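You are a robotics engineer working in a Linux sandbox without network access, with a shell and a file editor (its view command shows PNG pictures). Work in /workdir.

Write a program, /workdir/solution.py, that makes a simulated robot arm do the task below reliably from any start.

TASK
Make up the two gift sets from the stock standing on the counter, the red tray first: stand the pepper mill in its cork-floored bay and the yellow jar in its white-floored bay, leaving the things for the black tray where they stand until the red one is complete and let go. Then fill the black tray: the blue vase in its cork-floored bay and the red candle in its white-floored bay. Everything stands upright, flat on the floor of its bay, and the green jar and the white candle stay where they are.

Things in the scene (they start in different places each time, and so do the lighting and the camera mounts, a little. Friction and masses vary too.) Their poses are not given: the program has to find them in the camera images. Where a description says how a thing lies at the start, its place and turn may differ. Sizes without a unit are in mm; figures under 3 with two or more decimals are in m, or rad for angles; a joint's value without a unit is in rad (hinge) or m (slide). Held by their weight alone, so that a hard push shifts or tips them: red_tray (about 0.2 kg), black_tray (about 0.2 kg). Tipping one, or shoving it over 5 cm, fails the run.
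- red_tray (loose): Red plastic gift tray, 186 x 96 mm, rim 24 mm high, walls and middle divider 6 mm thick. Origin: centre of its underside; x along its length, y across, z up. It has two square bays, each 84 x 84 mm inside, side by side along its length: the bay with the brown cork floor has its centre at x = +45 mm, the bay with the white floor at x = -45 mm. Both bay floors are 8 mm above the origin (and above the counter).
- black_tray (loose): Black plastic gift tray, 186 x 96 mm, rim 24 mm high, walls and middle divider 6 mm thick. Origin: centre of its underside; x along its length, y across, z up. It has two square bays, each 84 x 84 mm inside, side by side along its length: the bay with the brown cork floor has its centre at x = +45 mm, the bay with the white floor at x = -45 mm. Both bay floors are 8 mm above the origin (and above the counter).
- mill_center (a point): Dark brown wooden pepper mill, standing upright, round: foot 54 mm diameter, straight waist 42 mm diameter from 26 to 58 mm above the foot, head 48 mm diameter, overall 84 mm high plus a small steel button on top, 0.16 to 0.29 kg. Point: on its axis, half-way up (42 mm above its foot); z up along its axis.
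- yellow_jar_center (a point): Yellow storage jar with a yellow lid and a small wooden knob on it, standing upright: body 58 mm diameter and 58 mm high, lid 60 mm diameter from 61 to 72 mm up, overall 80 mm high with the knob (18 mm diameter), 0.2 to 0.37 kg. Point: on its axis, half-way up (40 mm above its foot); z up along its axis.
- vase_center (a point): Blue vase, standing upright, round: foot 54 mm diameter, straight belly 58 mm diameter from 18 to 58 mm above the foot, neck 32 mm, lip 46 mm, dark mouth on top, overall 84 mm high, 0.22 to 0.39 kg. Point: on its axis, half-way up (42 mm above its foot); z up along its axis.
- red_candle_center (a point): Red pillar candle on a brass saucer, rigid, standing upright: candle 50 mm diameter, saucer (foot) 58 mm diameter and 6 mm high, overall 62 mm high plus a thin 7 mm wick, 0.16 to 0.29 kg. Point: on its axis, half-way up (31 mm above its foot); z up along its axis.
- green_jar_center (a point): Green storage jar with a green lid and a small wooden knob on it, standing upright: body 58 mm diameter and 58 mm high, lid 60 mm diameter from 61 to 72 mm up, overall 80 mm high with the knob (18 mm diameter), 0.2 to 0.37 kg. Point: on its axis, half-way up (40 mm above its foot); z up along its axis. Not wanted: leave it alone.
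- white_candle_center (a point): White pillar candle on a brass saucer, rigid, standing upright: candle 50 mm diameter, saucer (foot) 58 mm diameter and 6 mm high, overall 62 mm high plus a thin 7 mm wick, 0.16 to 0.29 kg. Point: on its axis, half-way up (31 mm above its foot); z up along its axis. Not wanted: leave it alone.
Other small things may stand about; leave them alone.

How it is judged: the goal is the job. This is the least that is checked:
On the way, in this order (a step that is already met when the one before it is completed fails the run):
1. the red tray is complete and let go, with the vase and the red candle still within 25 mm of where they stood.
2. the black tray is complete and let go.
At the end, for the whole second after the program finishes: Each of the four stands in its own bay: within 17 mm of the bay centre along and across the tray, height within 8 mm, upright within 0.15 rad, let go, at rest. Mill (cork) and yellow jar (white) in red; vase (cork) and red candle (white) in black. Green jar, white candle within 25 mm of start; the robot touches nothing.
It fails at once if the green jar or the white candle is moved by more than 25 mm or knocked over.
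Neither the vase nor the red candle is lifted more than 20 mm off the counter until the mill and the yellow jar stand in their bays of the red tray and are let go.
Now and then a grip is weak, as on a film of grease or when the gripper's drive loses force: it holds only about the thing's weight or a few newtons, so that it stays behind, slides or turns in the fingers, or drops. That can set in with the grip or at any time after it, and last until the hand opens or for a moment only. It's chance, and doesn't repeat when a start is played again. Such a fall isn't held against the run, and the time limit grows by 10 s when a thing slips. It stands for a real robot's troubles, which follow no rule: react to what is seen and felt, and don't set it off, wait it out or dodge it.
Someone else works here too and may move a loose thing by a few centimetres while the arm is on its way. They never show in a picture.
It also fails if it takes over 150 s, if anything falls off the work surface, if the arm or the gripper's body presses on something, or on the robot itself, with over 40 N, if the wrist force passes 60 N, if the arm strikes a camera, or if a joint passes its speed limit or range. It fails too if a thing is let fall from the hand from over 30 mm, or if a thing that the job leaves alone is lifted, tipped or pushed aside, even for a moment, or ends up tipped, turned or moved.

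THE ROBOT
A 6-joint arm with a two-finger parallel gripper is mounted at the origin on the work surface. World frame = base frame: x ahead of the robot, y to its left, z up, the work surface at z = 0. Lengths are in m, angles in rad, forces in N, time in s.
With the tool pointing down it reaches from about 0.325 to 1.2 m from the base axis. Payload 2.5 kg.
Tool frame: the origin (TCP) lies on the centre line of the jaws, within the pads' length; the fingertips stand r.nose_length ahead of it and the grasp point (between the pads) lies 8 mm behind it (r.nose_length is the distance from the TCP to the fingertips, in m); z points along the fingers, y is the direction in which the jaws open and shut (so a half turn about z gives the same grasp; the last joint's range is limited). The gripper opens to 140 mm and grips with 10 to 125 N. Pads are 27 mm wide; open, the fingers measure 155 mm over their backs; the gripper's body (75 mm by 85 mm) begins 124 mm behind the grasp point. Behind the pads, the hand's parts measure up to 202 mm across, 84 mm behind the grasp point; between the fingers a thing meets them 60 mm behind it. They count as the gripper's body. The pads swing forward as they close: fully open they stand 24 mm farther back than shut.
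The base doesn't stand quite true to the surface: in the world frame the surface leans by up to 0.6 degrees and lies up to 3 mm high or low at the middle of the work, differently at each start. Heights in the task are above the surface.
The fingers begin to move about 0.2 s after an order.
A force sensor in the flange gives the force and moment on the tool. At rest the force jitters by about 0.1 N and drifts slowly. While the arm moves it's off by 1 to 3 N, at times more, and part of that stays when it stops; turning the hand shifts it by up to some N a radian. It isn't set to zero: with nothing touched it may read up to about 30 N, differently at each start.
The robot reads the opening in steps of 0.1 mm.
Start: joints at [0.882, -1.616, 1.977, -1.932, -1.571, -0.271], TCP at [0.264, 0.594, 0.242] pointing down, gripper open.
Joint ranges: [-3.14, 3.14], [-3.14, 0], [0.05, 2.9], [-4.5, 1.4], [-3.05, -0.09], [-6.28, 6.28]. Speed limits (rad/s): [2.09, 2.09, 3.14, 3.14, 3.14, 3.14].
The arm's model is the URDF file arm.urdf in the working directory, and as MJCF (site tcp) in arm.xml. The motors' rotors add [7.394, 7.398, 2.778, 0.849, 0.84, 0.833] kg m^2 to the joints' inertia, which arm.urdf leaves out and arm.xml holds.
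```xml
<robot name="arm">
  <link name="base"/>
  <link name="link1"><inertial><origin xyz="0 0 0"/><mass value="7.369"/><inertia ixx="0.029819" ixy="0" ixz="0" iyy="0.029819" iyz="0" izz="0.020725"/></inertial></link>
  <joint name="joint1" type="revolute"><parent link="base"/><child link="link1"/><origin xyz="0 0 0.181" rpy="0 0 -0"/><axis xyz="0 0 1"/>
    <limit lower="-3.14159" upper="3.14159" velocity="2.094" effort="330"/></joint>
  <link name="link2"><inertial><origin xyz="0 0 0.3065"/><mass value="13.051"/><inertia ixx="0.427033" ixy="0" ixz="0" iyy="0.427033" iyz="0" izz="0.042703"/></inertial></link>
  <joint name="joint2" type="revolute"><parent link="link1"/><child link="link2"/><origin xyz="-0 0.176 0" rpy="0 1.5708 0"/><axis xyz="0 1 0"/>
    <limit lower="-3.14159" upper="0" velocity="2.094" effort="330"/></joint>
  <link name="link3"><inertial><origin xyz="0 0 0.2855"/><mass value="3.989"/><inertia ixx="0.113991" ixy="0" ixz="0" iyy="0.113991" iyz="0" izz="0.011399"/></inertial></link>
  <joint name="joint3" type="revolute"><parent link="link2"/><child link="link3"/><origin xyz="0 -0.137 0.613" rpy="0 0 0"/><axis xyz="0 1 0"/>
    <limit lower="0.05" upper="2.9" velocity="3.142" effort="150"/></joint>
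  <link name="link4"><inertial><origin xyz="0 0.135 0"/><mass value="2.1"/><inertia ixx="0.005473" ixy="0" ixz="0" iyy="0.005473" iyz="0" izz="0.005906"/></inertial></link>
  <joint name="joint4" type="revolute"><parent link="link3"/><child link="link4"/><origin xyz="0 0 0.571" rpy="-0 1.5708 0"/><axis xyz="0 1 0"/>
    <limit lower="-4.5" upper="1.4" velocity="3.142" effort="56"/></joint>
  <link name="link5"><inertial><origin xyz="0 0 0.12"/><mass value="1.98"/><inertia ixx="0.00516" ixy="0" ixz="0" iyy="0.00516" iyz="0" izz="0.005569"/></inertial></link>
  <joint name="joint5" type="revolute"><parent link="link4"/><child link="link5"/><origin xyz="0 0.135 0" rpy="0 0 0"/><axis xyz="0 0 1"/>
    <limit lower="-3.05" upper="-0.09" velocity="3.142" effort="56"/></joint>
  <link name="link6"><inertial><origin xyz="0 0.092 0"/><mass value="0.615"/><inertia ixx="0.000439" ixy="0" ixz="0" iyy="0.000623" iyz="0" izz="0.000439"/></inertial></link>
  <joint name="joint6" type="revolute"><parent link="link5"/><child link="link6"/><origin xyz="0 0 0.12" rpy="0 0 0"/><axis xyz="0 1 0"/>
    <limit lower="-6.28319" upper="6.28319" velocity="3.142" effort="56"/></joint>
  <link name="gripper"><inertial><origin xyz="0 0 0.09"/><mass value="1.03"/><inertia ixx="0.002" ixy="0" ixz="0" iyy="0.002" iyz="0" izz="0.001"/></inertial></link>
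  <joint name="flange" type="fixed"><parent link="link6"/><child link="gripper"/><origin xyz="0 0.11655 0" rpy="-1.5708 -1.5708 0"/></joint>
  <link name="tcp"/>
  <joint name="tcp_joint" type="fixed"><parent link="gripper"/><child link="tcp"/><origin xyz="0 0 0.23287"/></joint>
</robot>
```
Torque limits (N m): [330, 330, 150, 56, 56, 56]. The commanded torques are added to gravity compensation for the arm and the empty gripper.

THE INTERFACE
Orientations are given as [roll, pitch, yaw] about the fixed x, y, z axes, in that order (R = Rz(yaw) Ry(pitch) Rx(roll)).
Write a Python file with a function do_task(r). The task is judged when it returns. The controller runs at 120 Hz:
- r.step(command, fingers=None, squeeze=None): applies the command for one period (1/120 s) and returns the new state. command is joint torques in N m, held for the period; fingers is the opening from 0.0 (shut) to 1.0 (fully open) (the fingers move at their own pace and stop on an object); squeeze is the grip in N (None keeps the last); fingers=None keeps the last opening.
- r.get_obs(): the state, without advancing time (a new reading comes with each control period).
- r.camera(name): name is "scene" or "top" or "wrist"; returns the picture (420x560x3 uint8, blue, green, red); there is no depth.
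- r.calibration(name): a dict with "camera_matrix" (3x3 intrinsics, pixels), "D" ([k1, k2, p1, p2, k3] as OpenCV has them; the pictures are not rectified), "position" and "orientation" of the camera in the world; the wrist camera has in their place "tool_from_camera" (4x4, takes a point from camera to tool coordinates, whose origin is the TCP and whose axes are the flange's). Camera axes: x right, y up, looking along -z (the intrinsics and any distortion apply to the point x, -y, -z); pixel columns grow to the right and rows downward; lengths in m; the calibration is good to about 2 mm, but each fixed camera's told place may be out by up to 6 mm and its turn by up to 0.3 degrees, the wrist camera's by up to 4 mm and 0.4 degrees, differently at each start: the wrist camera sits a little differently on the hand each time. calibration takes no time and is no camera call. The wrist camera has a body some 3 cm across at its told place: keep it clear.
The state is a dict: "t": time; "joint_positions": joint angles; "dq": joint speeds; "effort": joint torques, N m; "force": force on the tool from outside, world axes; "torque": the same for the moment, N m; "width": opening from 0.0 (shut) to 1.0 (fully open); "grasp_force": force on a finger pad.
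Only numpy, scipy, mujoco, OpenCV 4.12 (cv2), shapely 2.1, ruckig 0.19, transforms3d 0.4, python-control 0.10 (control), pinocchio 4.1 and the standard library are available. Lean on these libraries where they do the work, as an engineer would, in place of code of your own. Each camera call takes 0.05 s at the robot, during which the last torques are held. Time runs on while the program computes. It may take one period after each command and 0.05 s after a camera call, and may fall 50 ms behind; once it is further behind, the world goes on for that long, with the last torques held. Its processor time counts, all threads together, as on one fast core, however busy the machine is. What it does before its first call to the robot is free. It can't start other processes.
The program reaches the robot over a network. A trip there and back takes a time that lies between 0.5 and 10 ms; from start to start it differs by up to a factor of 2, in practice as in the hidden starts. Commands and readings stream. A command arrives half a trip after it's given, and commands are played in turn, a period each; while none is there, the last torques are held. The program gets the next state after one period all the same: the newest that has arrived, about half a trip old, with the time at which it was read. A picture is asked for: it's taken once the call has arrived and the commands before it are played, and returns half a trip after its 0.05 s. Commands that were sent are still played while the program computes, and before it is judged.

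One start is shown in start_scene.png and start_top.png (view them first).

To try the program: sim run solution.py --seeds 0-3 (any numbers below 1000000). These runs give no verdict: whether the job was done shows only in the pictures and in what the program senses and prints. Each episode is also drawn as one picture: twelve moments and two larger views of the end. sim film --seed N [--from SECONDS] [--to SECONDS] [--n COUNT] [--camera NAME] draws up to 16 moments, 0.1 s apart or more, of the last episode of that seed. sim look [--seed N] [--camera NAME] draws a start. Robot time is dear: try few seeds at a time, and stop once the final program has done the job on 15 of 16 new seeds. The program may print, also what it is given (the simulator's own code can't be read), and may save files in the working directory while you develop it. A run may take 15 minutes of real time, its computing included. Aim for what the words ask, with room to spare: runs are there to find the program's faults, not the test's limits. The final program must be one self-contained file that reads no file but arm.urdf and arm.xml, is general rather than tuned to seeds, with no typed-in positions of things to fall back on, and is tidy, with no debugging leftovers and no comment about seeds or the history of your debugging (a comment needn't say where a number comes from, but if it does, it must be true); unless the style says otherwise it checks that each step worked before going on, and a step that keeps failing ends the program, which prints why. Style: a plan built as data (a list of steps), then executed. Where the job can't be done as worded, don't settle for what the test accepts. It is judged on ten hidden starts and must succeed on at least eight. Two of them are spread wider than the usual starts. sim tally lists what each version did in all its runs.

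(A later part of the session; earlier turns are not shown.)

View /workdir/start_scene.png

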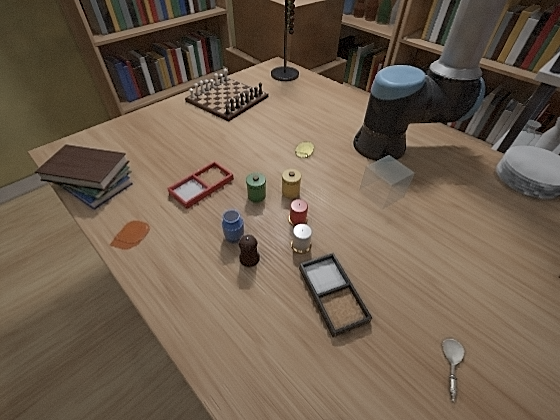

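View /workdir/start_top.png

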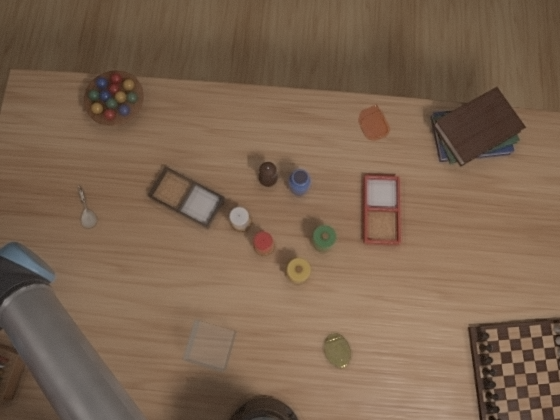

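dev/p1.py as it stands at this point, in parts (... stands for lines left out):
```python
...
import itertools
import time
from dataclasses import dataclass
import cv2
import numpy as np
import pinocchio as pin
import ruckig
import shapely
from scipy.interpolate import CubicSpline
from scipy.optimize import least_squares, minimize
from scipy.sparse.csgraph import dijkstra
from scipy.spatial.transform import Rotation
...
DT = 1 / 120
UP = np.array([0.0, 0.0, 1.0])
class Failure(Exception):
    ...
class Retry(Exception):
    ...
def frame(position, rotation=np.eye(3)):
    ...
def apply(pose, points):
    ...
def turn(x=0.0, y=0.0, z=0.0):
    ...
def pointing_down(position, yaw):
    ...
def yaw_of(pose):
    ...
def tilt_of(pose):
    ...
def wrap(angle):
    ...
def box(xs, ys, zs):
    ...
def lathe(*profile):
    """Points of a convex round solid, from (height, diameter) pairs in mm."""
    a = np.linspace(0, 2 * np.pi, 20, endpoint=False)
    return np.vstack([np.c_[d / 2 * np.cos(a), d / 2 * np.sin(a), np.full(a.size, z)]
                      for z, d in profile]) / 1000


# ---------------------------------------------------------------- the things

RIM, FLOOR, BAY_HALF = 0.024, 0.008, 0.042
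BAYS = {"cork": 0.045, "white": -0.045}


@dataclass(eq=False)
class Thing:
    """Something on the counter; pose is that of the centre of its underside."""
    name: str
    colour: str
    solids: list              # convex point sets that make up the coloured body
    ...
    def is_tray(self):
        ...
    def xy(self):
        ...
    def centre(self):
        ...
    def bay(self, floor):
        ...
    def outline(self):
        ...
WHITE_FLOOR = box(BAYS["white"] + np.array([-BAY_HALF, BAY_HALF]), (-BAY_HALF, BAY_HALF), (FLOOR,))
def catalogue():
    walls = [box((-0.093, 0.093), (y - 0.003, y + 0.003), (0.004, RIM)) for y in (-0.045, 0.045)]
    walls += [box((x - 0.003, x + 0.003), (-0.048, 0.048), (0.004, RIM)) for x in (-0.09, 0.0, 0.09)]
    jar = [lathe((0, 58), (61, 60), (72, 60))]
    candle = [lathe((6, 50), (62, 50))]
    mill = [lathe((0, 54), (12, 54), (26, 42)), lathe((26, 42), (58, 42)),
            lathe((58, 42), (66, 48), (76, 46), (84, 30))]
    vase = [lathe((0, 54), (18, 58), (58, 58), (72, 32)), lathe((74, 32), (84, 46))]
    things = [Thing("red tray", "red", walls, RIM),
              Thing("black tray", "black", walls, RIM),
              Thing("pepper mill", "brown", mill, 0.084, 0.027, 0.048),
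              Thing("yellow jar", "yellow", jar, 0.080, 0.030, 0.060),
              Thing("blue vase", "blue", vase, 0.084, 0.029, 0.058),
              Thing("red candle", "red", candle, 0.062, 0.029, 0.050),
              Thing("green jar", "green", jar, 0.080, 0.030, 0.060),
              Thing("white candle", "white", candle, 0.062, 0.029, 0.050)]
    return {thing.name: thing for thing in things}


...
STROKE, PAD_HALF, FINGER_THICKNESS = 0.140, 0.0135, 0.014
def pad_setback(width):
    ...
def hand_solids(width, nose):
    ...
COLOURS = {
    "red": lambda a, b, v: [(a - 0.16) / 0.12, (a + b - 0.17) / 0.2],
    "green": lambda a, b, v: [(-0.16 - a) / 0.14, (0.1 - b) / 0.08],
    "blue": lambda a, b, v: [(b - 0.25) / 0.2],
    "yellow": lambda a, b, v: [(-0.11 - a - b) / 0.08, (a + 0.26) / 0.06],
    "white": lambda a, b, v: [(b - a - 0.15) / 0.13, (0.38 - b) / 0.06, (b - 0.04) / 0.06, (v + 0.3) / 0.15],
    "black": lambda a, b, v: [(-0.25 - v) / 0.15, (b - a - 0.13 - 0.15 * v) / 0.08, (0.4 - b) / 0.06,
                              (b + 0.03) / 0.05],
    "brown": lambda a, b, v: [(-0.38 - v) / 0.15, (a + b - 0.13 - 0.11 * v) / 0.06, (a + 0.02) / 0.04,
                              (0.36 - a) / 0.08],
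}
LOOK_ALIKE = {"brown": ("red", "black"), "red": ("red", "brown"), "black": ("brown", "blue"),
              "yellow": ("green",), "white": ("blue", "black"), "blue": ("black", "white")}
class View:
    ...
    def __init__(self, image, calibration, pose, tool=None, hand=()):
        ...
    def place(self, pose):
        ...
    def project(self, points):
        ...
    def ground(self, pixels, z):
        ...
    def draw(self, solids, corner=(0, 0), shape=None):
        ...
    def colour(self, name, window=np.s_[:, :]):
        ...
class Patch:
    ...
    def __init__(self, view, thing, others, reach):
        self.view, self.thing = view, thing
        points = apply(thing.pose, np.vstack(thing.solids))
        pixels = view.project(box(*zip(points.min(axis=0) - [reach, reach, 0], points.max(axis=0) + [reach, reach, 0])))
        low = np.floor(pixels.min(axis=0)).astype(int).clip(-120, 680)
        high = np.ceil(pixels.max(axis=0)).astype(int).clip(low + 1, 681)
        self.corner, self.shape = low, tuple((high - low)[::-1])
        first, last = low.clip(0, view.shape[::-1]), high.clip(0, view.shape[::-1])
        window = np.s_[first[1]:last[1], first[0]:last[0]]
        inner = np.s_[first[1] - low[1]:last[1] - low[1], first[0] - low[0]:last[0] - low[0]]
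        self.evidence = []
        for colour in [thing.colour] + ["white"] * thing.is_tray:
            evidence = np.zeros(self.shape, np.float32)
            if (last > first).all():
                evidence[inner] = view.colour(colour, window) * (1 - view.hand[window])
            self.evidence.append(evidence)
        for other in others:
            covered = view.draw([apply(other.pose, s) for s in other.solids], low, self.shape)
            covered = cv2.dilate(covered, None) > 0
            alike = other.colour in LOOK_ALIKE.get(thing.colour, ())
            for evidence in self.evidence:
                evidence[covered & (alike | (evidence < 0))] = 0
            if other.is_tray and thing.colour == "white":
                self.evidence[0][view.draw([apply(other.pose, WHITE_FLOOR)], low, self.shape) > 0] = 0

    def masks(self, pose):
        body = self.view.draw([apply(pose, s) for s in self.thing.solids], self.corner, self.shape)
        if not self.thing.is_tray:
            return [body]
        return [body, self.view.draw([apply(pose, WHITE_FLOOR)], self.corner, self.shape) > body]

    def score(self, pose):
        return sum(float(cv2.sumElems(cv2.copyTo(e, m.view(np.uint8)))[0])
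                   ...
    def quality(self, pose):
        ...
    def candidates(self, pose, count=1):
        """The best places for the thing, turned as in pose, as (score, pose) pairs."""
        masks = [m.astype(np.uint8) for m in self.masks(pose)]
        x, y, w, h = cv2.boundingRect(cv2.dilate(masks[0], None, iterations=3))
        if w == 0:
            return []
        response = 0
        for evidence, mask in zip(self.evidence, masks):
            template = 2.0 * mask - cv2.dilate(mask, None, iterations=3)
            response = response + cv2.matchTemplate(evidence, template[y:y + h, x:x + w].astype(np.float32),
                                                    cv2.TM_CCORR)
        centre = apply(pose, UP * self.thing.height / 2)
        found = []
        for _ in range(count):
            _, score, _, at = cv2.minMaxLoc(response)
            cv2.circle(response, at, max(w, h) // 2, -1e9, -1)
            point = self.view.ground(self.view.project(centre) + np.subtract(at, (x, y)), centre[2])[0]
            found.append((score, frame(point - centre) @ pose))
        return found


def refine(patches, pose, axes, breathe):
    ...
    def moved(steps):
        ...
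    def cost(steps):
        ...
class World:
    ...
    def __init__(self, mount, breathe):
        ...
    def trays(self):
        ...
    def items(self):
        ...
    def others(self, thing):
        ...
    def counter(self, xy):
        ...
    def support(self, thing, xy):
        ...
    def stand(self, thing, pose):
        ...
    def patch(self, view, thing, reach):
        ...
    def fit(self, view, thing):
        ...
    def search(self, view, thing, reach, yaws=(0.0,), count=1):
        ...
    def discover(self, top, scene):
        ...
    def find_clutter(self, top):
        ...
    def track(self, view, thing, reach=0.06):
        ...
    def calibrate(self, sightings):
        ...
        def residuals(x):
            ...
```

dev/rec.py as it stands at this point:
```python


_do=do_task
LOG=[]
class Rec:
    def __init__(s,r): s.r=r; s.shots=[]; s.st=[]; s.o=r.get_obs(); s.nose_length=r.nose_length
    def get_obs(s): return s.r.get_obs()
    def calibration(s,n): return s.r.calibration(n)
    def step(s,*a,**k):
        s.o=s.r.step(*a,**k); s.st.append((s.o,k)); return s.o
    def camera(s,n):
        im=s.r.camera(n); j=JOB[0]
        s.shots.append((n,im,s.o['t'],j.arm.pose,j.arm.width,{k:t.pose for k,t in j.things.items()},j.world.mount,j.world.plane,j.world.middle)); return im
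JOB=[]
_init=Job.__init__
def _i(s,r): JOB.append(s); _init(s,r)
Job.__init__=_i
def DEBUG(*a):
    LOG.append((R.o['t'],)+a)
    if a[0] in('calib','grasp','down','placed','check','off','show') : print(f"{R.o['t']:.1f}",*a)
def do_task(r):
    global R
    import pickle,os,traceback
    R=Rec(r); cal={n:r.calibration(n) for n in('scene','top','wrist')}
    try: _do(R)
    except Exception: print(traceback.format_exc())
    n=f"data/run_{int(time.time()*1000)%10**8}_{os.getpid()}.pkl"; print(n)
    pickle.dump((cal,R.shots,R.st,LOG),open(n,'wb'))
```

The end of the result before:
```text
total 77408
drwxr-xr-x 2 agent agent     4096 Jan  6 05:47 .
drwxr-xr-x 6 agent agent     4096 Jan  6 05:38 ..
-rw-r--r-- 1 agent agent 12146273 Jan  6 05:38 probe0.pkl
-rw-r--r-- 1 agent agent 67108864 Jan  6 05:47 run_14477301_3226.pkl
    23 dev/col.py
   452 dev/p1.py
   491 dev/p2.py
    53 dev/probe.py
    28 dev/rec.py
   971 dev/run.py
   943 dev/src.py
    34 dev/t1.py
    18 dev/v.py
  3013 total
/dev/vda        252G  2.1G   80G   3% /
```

```bash
cd /workdir; rm data/run_*; python3 - <<'EOF'
s=open('dev/src.py').read()
def rep(a,b):
    global s
    assert a in s,a
    s=s.replace(a,b)
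rep("solids: list              # convex point sets that make up the coloured body","solids: list              # convex point sets that make up the coloured body, the topmost last")
rep('jar = [lathe((0, 58), (61, 60), (72, 60))]','jar = [lathe((0, 58), (61, 58)), lathe((61, 60), (72, 60))]')
rep('candle = [lathe((6, 50), (62, 50))]','candle = [lathe((6, 50), (54, 50)), lathe((54, 50), (62, 50))]')
rep('vase = [lathe((0, 54), (18, 58), (58, 58), (72, 32)), lathe((74, 32), (84, 46))]','vase = [lathe((0, 54), (18, 58), (54, 58)), lathe((54, 58), (58, 58), (84, 46))]')
rep('''        for colour in [thing.colour] + ["white"] * thing.is_tray:''','''        for colour in [thing.colour] + ["white"] * thing.is_tray:''')
rep('''WHITE_FLOOR)], low, self.shape) > 0] = 0
''','''WHITE_FLOOR)], low, self.shape) > 0] = 0
        if not thing.is_tray:
            self.evidence.append(2 * self.evidence[0])
''')
rep('''    def masks(self, pose):
''','''    def masks(self, pose):
        """The body, and a tray's white floor or a round thing's top (its glossy sides mirror other colours)."""
''')
rep("            return [body]\n","            return [body, self.view.draw([apply(pose, self.thing.solids[-1])], self.corner, self.shape)]\n")
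rep("template = 2.0 * mask - cv2.dilate(mask, None, iterations=3)","template = mask - 1.0 * (cv2.dilate(mask, None, iterations=3) > (mask | masks[0]))")
open('dev/src.py','w').write(s)
s=open('dev/rec.py').read()
rep("pickle.dump((cal,R.shots,","pickle.dump((cal,[(x[0],cv2.imencode('.jpg',x[1],[1,97,cv2.IMWRITE_JPEG_SAMPLING_FACTOR,cv2.IMWRITE_JPEG_SAMPLING_FACTOR_444])[1])+x[2:] for x in R.shots],")
rep("s.st.append((s.o,k))","s.st.append((s.o['t'],s.o['width'],s.o['grasp_force'],*s.o['force'],*s.o['torque'],k['fingers'],*s.o['joint_positions']))")
rep("R.st,LOG","np.array(R.st),LOG")
open('dev/rec.py','w').write(s)
EOF
rm dev/p1.py dev/p2.py; cat dev/src.py dev/rec.py > dev/run.py; time sim run dev/run.py --seeds 3-6
```

```text
seed 3: ran (83.47 s, 0.12 s of it while the program computed)
  peaks (forces smoothed over 0.04 s; joint_speed as a share of its limit): {'wrist_N': 10.35, 'joint_speed': 0.63}; upsets: ['mill was moved 25 mm at 1.9 s']
  printed:
    8.8 calib [-0.4  0.1  0.1  0.2 -0.2 -0.3 -0.1  0.7 -0.2] rms 0.65 15
    9.0 grasp pepper mill yaw -2.09 room 0.0453
    13.2 off [ 0.7 -0.8]
    24.0 down the hand met something height -0.7
    30.1 s, fill, try 1: the pepper mill is not to be seen standing
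    30.3 grasp yellow jar yaw 1.22 room 0.0384
    34.3 off [0.3 0.6]
    45.2 down the hand met something height -2.5
    47.1 placed yellow jar 0.0013575181129866637
    53.6 s, check, try 1: the pepper mill is not to be seen standing
    58.7 s, check, try 2: the pepper mill is not to be seen standing
    65.3 s, check, try 3: the pepper mill is not to be seen standing
    70.3 s, check, try 4: the pepper mill is not to be seen standing
    76.9 s, check, try 5: the pepper mill is not to be seen standing
    82.0 s, check, try 6: the pepper mill is not to be seen standing
    Stopped: check ['red tray', [('pepper mill', 'cork'), ('yellow jar', 'white')]] keeps failing: the pepper mill is not to be seen standing
    data/run_14632736_9194.pkl
seed 4: ran (75.06 s, 0.12 s of it while the program computed)
  peaks (forces smoothed over 0.04 s; joint_speed as a share of its limit): {'wrist_N': 20.33, 'joint_speed': 0.63}
  printed:
    8.9 calib [-0.3  0.1  0.4 -0.4  1.1 -1.4 -0.4  0.2 -1. ] rms 0.22 12
    9.1 grasp pepper mill yaw 0.7 room 0.1185
    13.4 off [ 1.1 -1.1]
    17.7 down the hand met something height 1.6
    19.7 placed pepper mill 0.015064007045630448
    19.7 s, fill, try 1: the pepper mill moved in the fingers
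    19.8 grasp pepper mill yaw 0.0 room 0.014
    21.9 s, fill, try 2: the pepper mill was not where it had been
    22.1 grasp yellow jar yaw 2.97 room 0.0332
    24.7 s, fill, try 1: something has been moved
    24.9 grasp yellow jar yaw 2.97 room 0.0363
    25.6 s, fill, try 2: something has been moved
    25.8 grasp yellow jar yaw 2.27 room 0.0543
    29.3 off [0.5 0.2]
    37.8 down the hand met something height -0.1
    39.6 placed yellow jar 0.0017873433568125346
    41.2 check pepper mill 0.004640828190943094
    41.2 check yellow jar 0.0020057348516511666
    41.4 grasp blue vase yaw 0.52 room 0.0788
    43.0 s, fill, try 1: something has been moved
    43.2 grasp blue vase yaw 0.7 room 0.0834
    46.3 off [0.5 0.3]
    53.8 down the hand met something height 1.2
    55.7 placed blue vase 0.0012603243650861629
    55.9 grasp red candle yaw -1.57 room 0.09
    58.5 s, fill, try 1: something has been moved
    58.7 grasp red candle yaw -1.75 room 0.073
    61.8 off [ 0.7 -0.4]
    68.7 down the hand met something height 0.6
    70.5 placed red candle 0.0025512211901324022
    71.3 check blue vase 0.0003528907369693274
    71.3 check red candle 0.0025405461351673403
    73.6 check pepper mill 0.009917345226221952
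    73.6 check yellow jar 0.001307584692053245
    Both gift sets are made up.
    data/run_14636447_9196.pkl
seed 5: ran (19.13 s)
  peaks (forces smoothed over 0.04 s; joint_speed as a share of its limit): {'wrist_N': 1.96, 'joint_speed': 0.63}
  printed:
    9.0 calib [-1.3 -1.9 -0.4 -3.4  3.4  0.7 -0.1 -0.6  0.2] rms 0.82 12
    9.2 grasp pepper mill yaw -2.79 room 0.0681
    12.1 s, fill, try 1: something has been moved
    12.3 grasp pepper mill yaw -2.79 room 0.06
    13.2 s, fill, try 2: something has been moved
    13.4 grasp pepper mill yaw -2.79 room 0.0645
    14.4 s, fill, try 3: something has been moved
    14.6 grasp pepper mill yaw -2.79 room 0.0595
    15.5 s, fill, try 4: something has been moved
    15.7 grasp pepper mill yaw -2.79 room 0.0646
    16.8 s, fill, try 5: something has been moved
    17.0 grasp pepper mill yaw -2.79 room 0.0597
    17.8 s, fill, try 6: something has been moved
    Stopped: fill ['pepper mill', 'red tray', 'cork'] keeps failing: something has been moved
    data/run_14535892_9201.pkl
seed 6: stopped at 60.41 s: the arm or the gripper's body pressed on something with over 40 N (arm upper on acrylic_display_cube_near4_c0) (60.41 s)
  peaks (forces smoothed over 0.04 s; joint_speed as a share of its limit): {'wrist_N': 11.09, 'joint_speed': 0.63}
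  printed:
    9.4 calib [-0.9  1.3 -1.7  2.   2.  -1.8  2.  -2.1 -1.3] rms 0.55 15
    9.6 grasp pepper mill yaw -2.97 room 0.042
    13.8 off [-0.7 -2.3]
    19.1 down the hand met something height 1.2
    21.0 placed pepper mill 0.003519103330413012
    21.2 grasp yellow jar yaw -0.7 room 0.033
    25.9 off [-0.3  0.4]
    33.0 down the hand met something height 0.1
    34.9 placed yellow jar 0.000957174875662048
    35.7 check pepper mill 0.0038820601771711177
    35.7 check yellow jar 0.0006003869144729501
    35.9 grasp blue vase yaw -2.44 room 0.084
    37.5 s, fill, try 1: something has been moved
    37.7 grasp blue vase yaw -2.62 room 0.0724
    40.9 off [0.  0.2]
    42.4 down None height -8.0
    44.4 placed blue vase 0.39021711535573306
    44.4 s, fill, try 2: the blue vase moved in the fingers
    44.5 grasp blue vase yaw -2.27 room 0.0727
    45.5 s, fill, try 3: something has been moved
    45.7 grasp blue vase yaw -2.62 room 0.0711
    49.0 off [-0.3  0.2]
    59.1 down the hand met something height -0.9
seed 3 drawn, picture: /workdir/pics/film_6_3.png
seed 4 drawn, picture: /workdir/pics/film_6_4.png
seed 5 drawn, picture: /workdir/pics/film_6_5.png
seed 6 drawn, picture: /workdir/pics/film_6_6.png
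4 run

real	2m11.971s
user	0m0.030s
sys	0m0.011s
```

View /workdir/pics/film_6_6.png

```bash
cd /workdir; ls -la data; sim film --seed 6 --from 58.9 --to 60.4 --n 12; cat > dev/show.py <<'EOF'
import sys,pickle,glob
exec(open('dev/src.py').read())
def DEBUG(*a): print('   ',*a)
def load(k):
    cal,shots,st,log=pickle.load(open(glob.glob(f'data/run_*{k}*.pkl')[0],'rb')); return cal,shots,st,log
def view(cal,sh):
    n,j,t,T,w,poses,mount,plane,mid=sh; im=cv2.imdecode(j,1)
    W=World(mount,lambda:None); W.plane=plane; W.middle=mid
    for k,p in poses.items(): W.things[k].pose=p
    if n=='wrist': v=View(im,cal[n],T@mount,T,hand_solids(w,.011))
    else: v=View(im,cal[n],frame(cal[n]['position'],Rotation.from_euler('xyz',cal[n]['orientation']).as_matrix()))
    return W,v,im
def over(W,v,im,txt=''):
    im=im.copy()
    for m in [v.draw([apply(t.pose,s) for s in t.solids]) for t in W.things.values() if t.pose is not None]+[v.hand]:
        c,_=cv2.findContours(m,cv2.RETR_LIST,cv2.CHAIN_APPROX_NONE); cv2.drawContours(im,c,-1,(255,255,0),1)
    cv2.putText(im,txt,(5,18),0,.6,(0,0,255),2); return im
def ev(v,c): return cv2.cvtColor(((v.colour(c)+1)*127).astype(np.uint8),cv2.COLOR_GRAY2BGR)
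def mont(out,n=4,f='m.png'):
    out=out+[out[0]*0]*(-len(out)%n); cv2.imwrite(f,np.vstack([np.hstack(out[i:i+n]) for i in range(0,len(out),n)]))
if __name__=='__main__':
    out=[]
    for a in sys.argv[1:]:
        k,t,c=a.split(':'); cal,shots,st,log=load(k)
        sh=min(shots,key=lambda s:abs(s[2]-float(t))); W,v,im=view(cal,sh); print(a,sh[2])
        for th in W.things.values():
            if th.pose is not None and sh[0]=='wrist': W.track(v,th)
        out.append(over(W,v,im,f'{k} {sh[2]:.1f}'))
        if c=='raw': out.append(im)
        elif c: out.append(ev(v,c))
    mont(out)
EOF
python3 dev/show.py 9194:25.8:brown 9194:27.3:brown 9196:17.2:brown 9196:19.6:brown 9201:12:white 9201:13.1:white 9196:42.8:white 9196:58.3:brown
```

View /workdir/m.png

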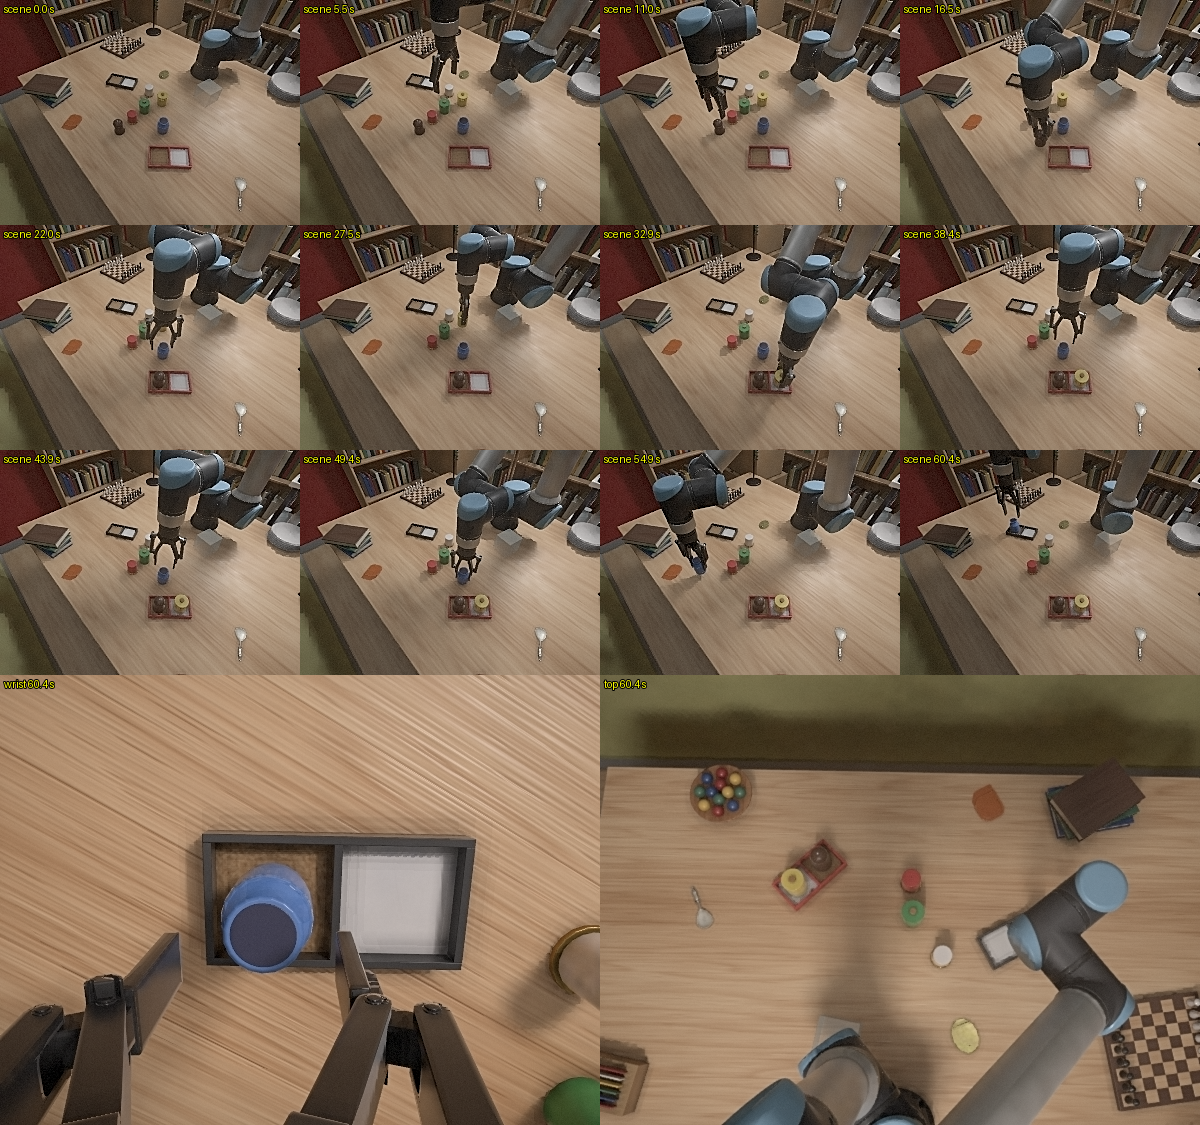

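```text
total 36136
drwxr-xr-x 2 agent agent     4096 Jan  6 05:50 .
drwxr-xr-x 6 agent agent     4096 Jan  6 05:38 ..
-rw-r--r-- 1 agent agent 12146273 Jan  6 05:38 probe0.pkl
-rw-r--r-- 1 agent agent  1840393 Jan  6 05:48 run_14535892_9201.pkl
-rw-r--r-- 1 agent agent 11648426 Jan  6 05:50 run_14632736_9194.pkl
-rw-r--r-- 1 agent agent 11350983 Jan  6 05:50 run_14636447_9196.pkl
picture: /workdir/pics/part_0_6.png
9194:25.8:brown 25.7417
    track red tray 0.92 0.91 [-0.  -0.3  0. ]
    track pepper mill 0.37 0.97 [-11.5 -12.7  -0. ]
9194:27.3:brown 26.55
    track red tray 0.94 0.91 [ 0.5 -0.1  0. ]
    track pepper mill 0.3 1.0 [-5.6 -5.  -0. ]
9196:17.2:brown 16.6333
    track red tray 0.72 0.76 [ 0.7  0.5 -0. ]
    track pepper mill 0.75 0.82 [-40.9  35.  -29. ]
    track yellow jar 0.59 0.87 [ 2.7 40.5 -0. ]
9196:19.6:brown 19.5667
    track red tray 0.85 0.93 [-0.1  0.7 -0. ]
    track pepper mill 0.58 0.98 [10.1  2.9 -0. ]
    track yellow jar 0.95 0.99 [ 0.   0.3 -0. ]
9201:12:white 12.0333
    track pepper mill 0.87 1.0 [-0.1 -0.1  0. ]
    track yellow jar 0.77 0.92 [-13.  -2.   0.]
    track red candle 0.82 0.88 [-2.3  4.5  0. ]
9201:13.1:white 13.0167
    track black tray 0.54 0.36 [ 0.6  0.3 -0. ]
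    track pepper mill 0.87 1.0 [-0.2  0.   0. ]
    track yellow jar 0.92 0.97 [10.1  1.  -0. ]
    track red candle 0.92 0.96 [ 2.1 -4.6 -0. ]
9196:42.8:white 42.8917
    track blue vase 0.9 0.98 [  5.3 -18.3   0. ]
    track green jar 0.87 0.59 [13.6 -6.7  0. ]
9196:58.3:brown 58.4167
    track pepper mill 0.61 0.72 [ -5.5 -48.8   0. ]
    track red candle 0.92 1.0 [-0.3 -1.1  0. ]
```

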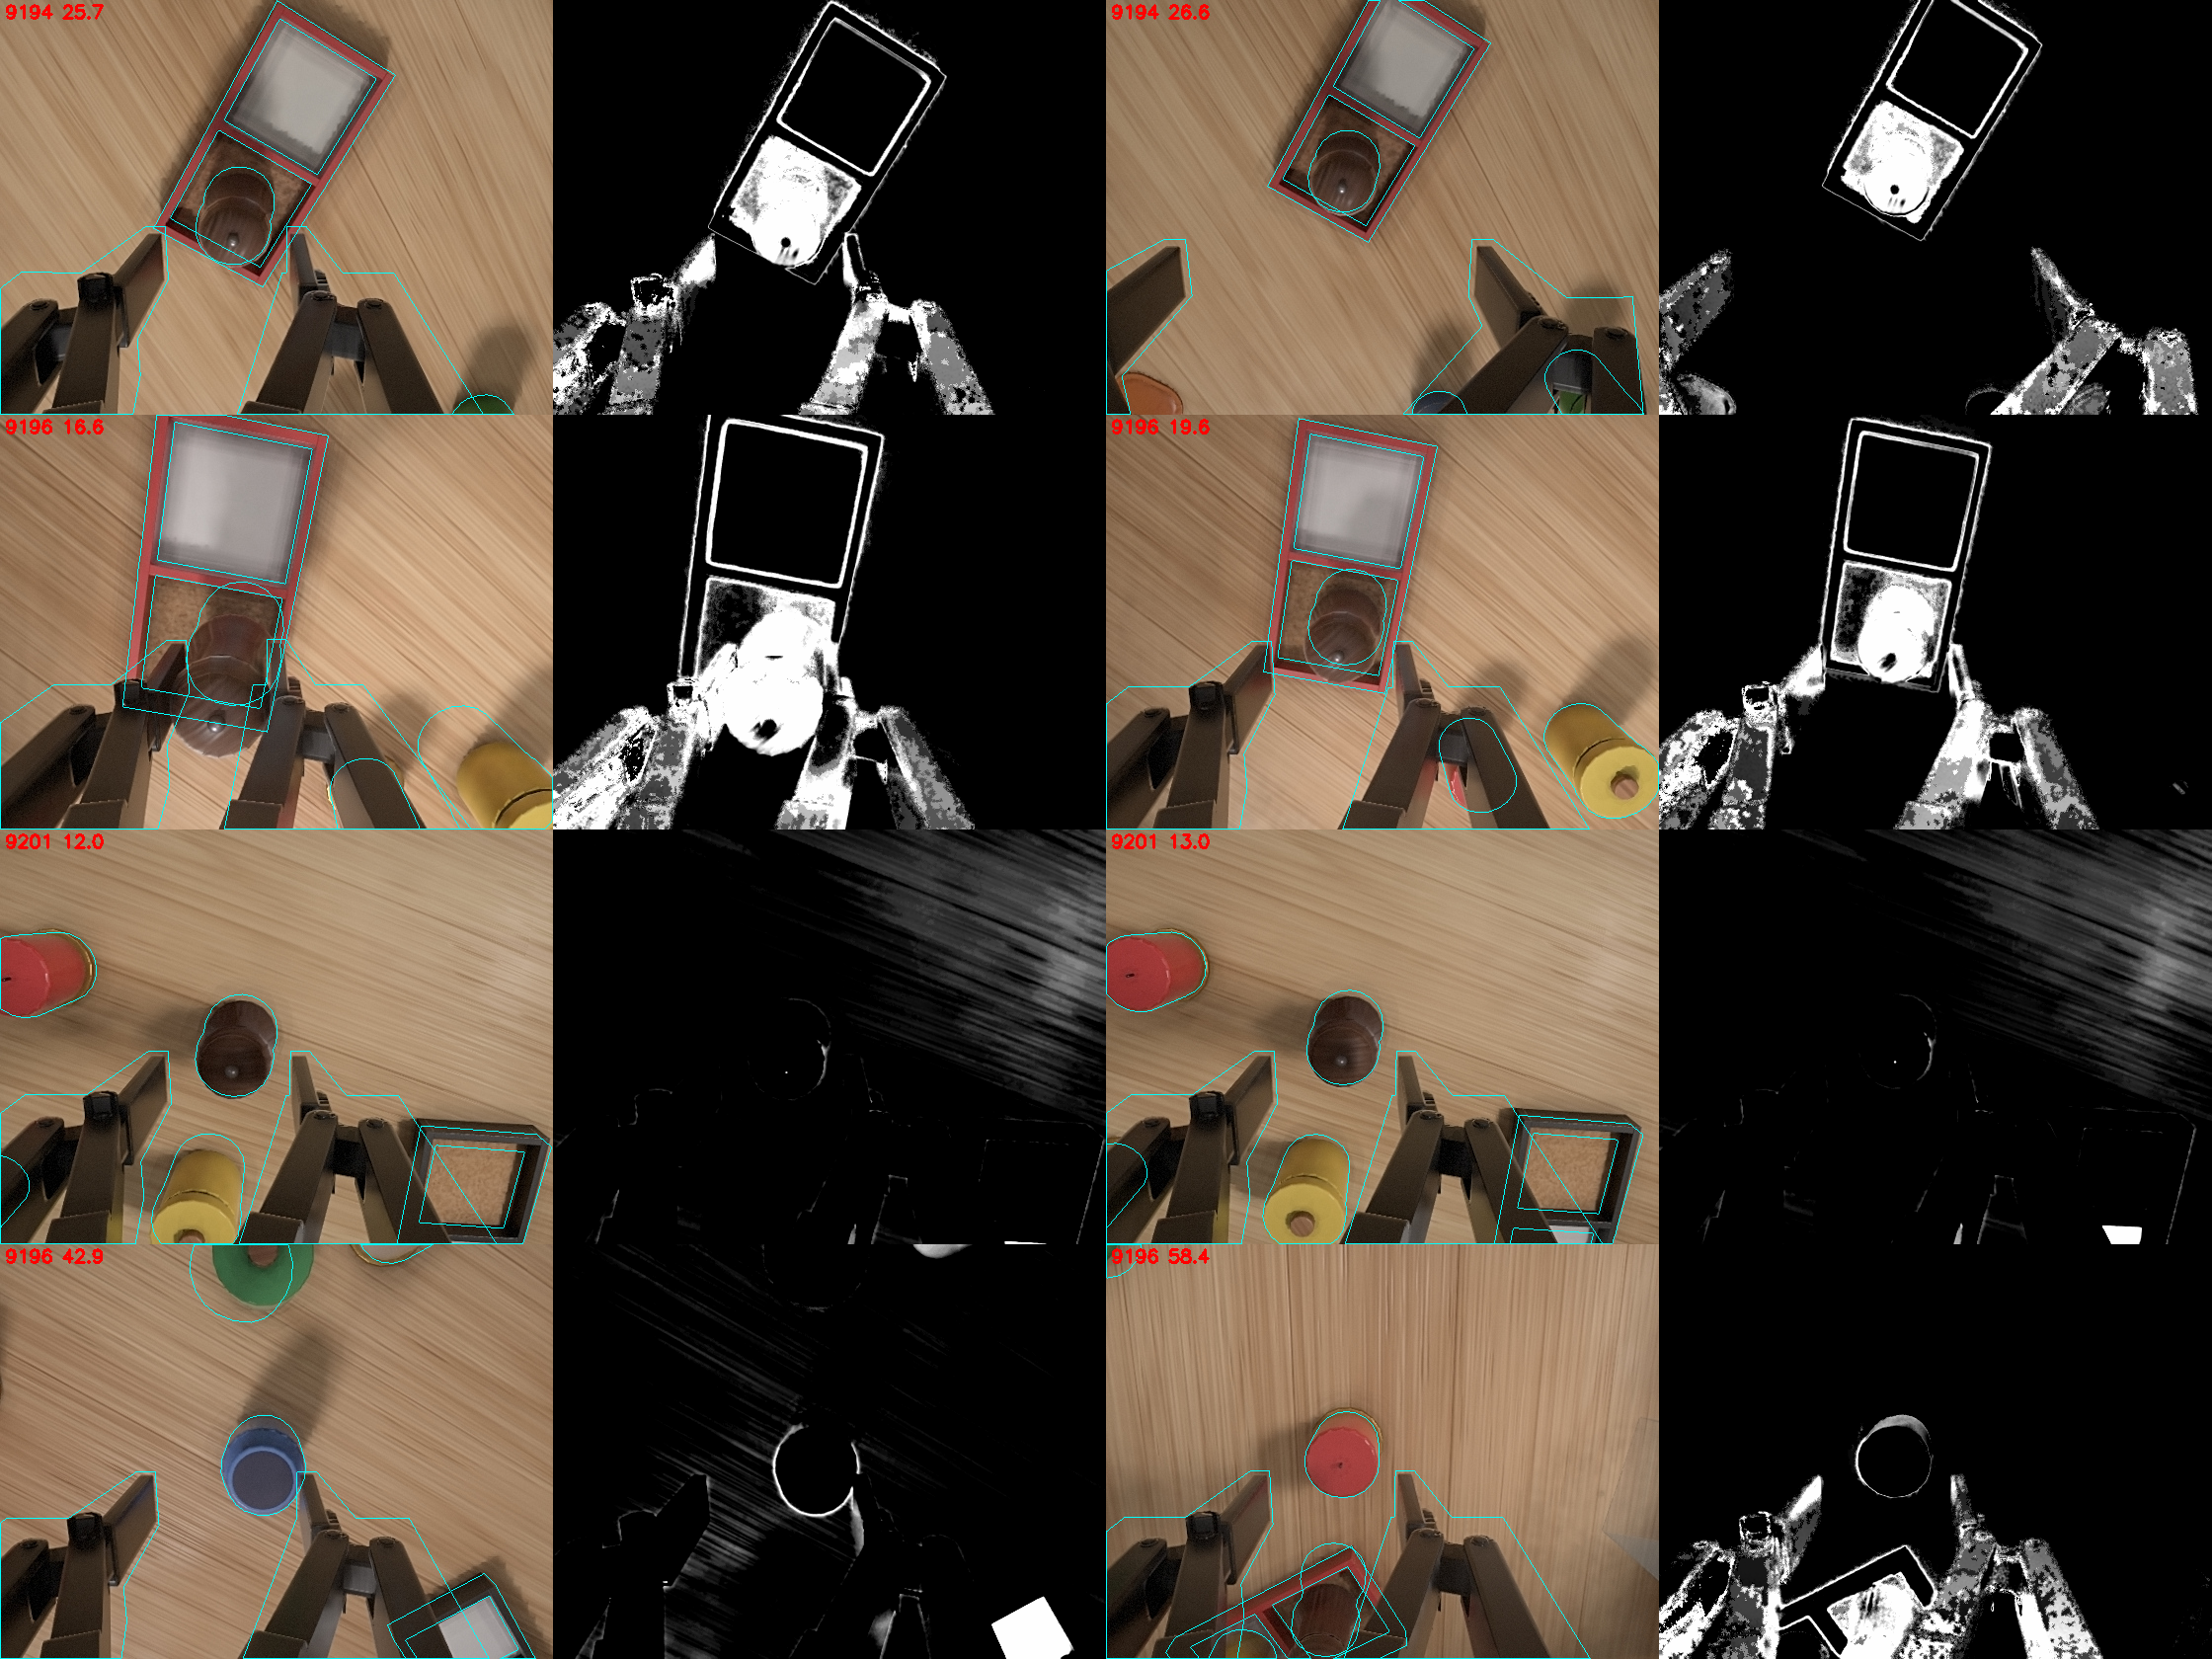

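View /workdir/pics/part_0_6.png

```bash
cd /workdir; cat > dev/t2.py <<'EOF'
exec(open('dev/show.py').read().split("if __name__")[0])
out=[]
np.set_printoptions(precision=3,suppress=True,linewidth=200)
for k in ('9194','9196','9201'):
    cal,shots,st,log=load(k)
    print(k,'q1 range',st[:,10].min(),'q2',st[:,11].min(),st[:,11].max(), st[np.argmin(st[:,10]),10:])
    for sh in shots[:2]:
        W,v,im=view(cal,sh); c=v.project(np.array([0.26,0.13,0.03])).astype(int)
        z=cv2.resize(im[c[1]-60:c[1]+60,c[0]-60:c[0]+60],None,fx=5,fy=5,interpolation=cv2.INTER_CUBIC)
        z=np.clip((z-60.)*2,0,255).astype(np.uint8)
        for x in np.arange(0.15,0.36,0.05):
            for y in np.arange(0.05,0.26,0.05):
                p=(v.project(np.array([x,y,0]))-c+60.5)*5; cv2.circle(z,tuple(p.astype(int)),2,(0,0,255),-1)
                if abs(x-.25)+abs(y-.15)<.01: cv2.circle(z,tuple(p.astype(int)),5,(255,0,0),1)
        out.append(z)
mont(out[0::2]+out[1::2],3)
EOF
python3 dev/t2.py
```

View /workdir/m.png

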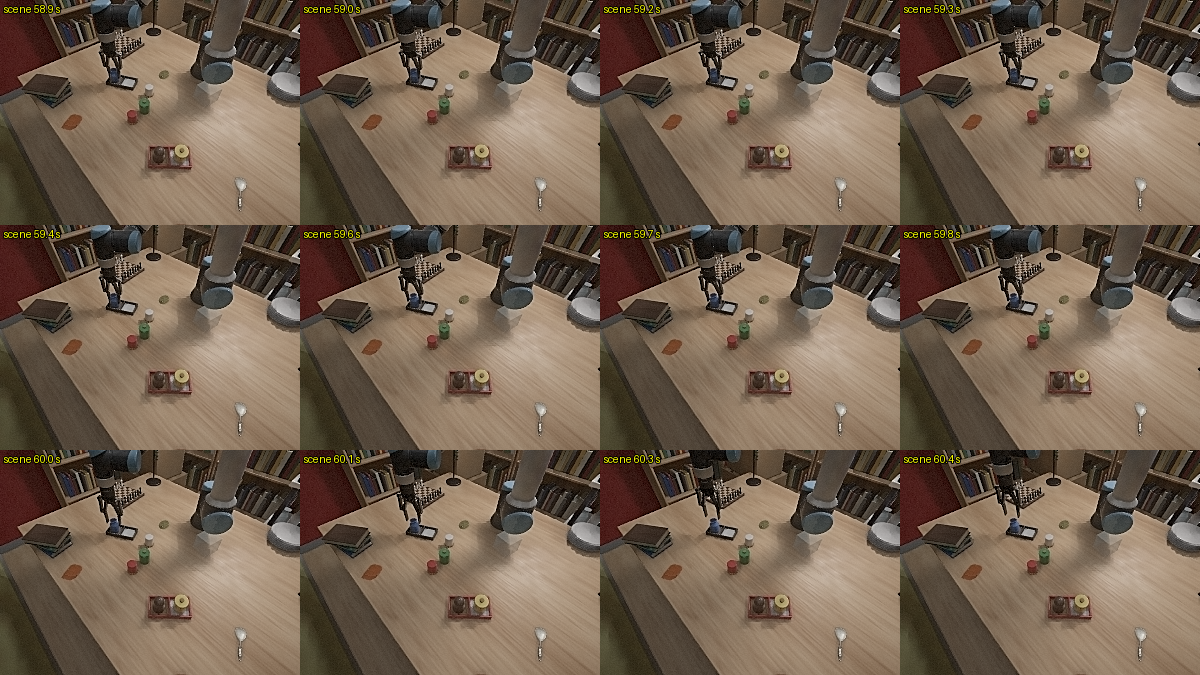

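```text
9194 q1 range -1.0034889667410478 q2 -2.0618670796615013 -1.3246884059383959 [-1.003 -1.488  2.248 -2.331 -1.571 -2.225]
9196 q1 range -1.1506606961295711 q2 -1.8511635467836898 -1.3236473836326772 [-1.151 -1.661  2.358 -2.268 -1.571 -1.849]
9201 q1 range -0.9707833165055729 q2 -1.895941977763802 -1.5249468045034242 [-0.971 -1.612  2.133 -2.092 -1.571  0.6  ]
```

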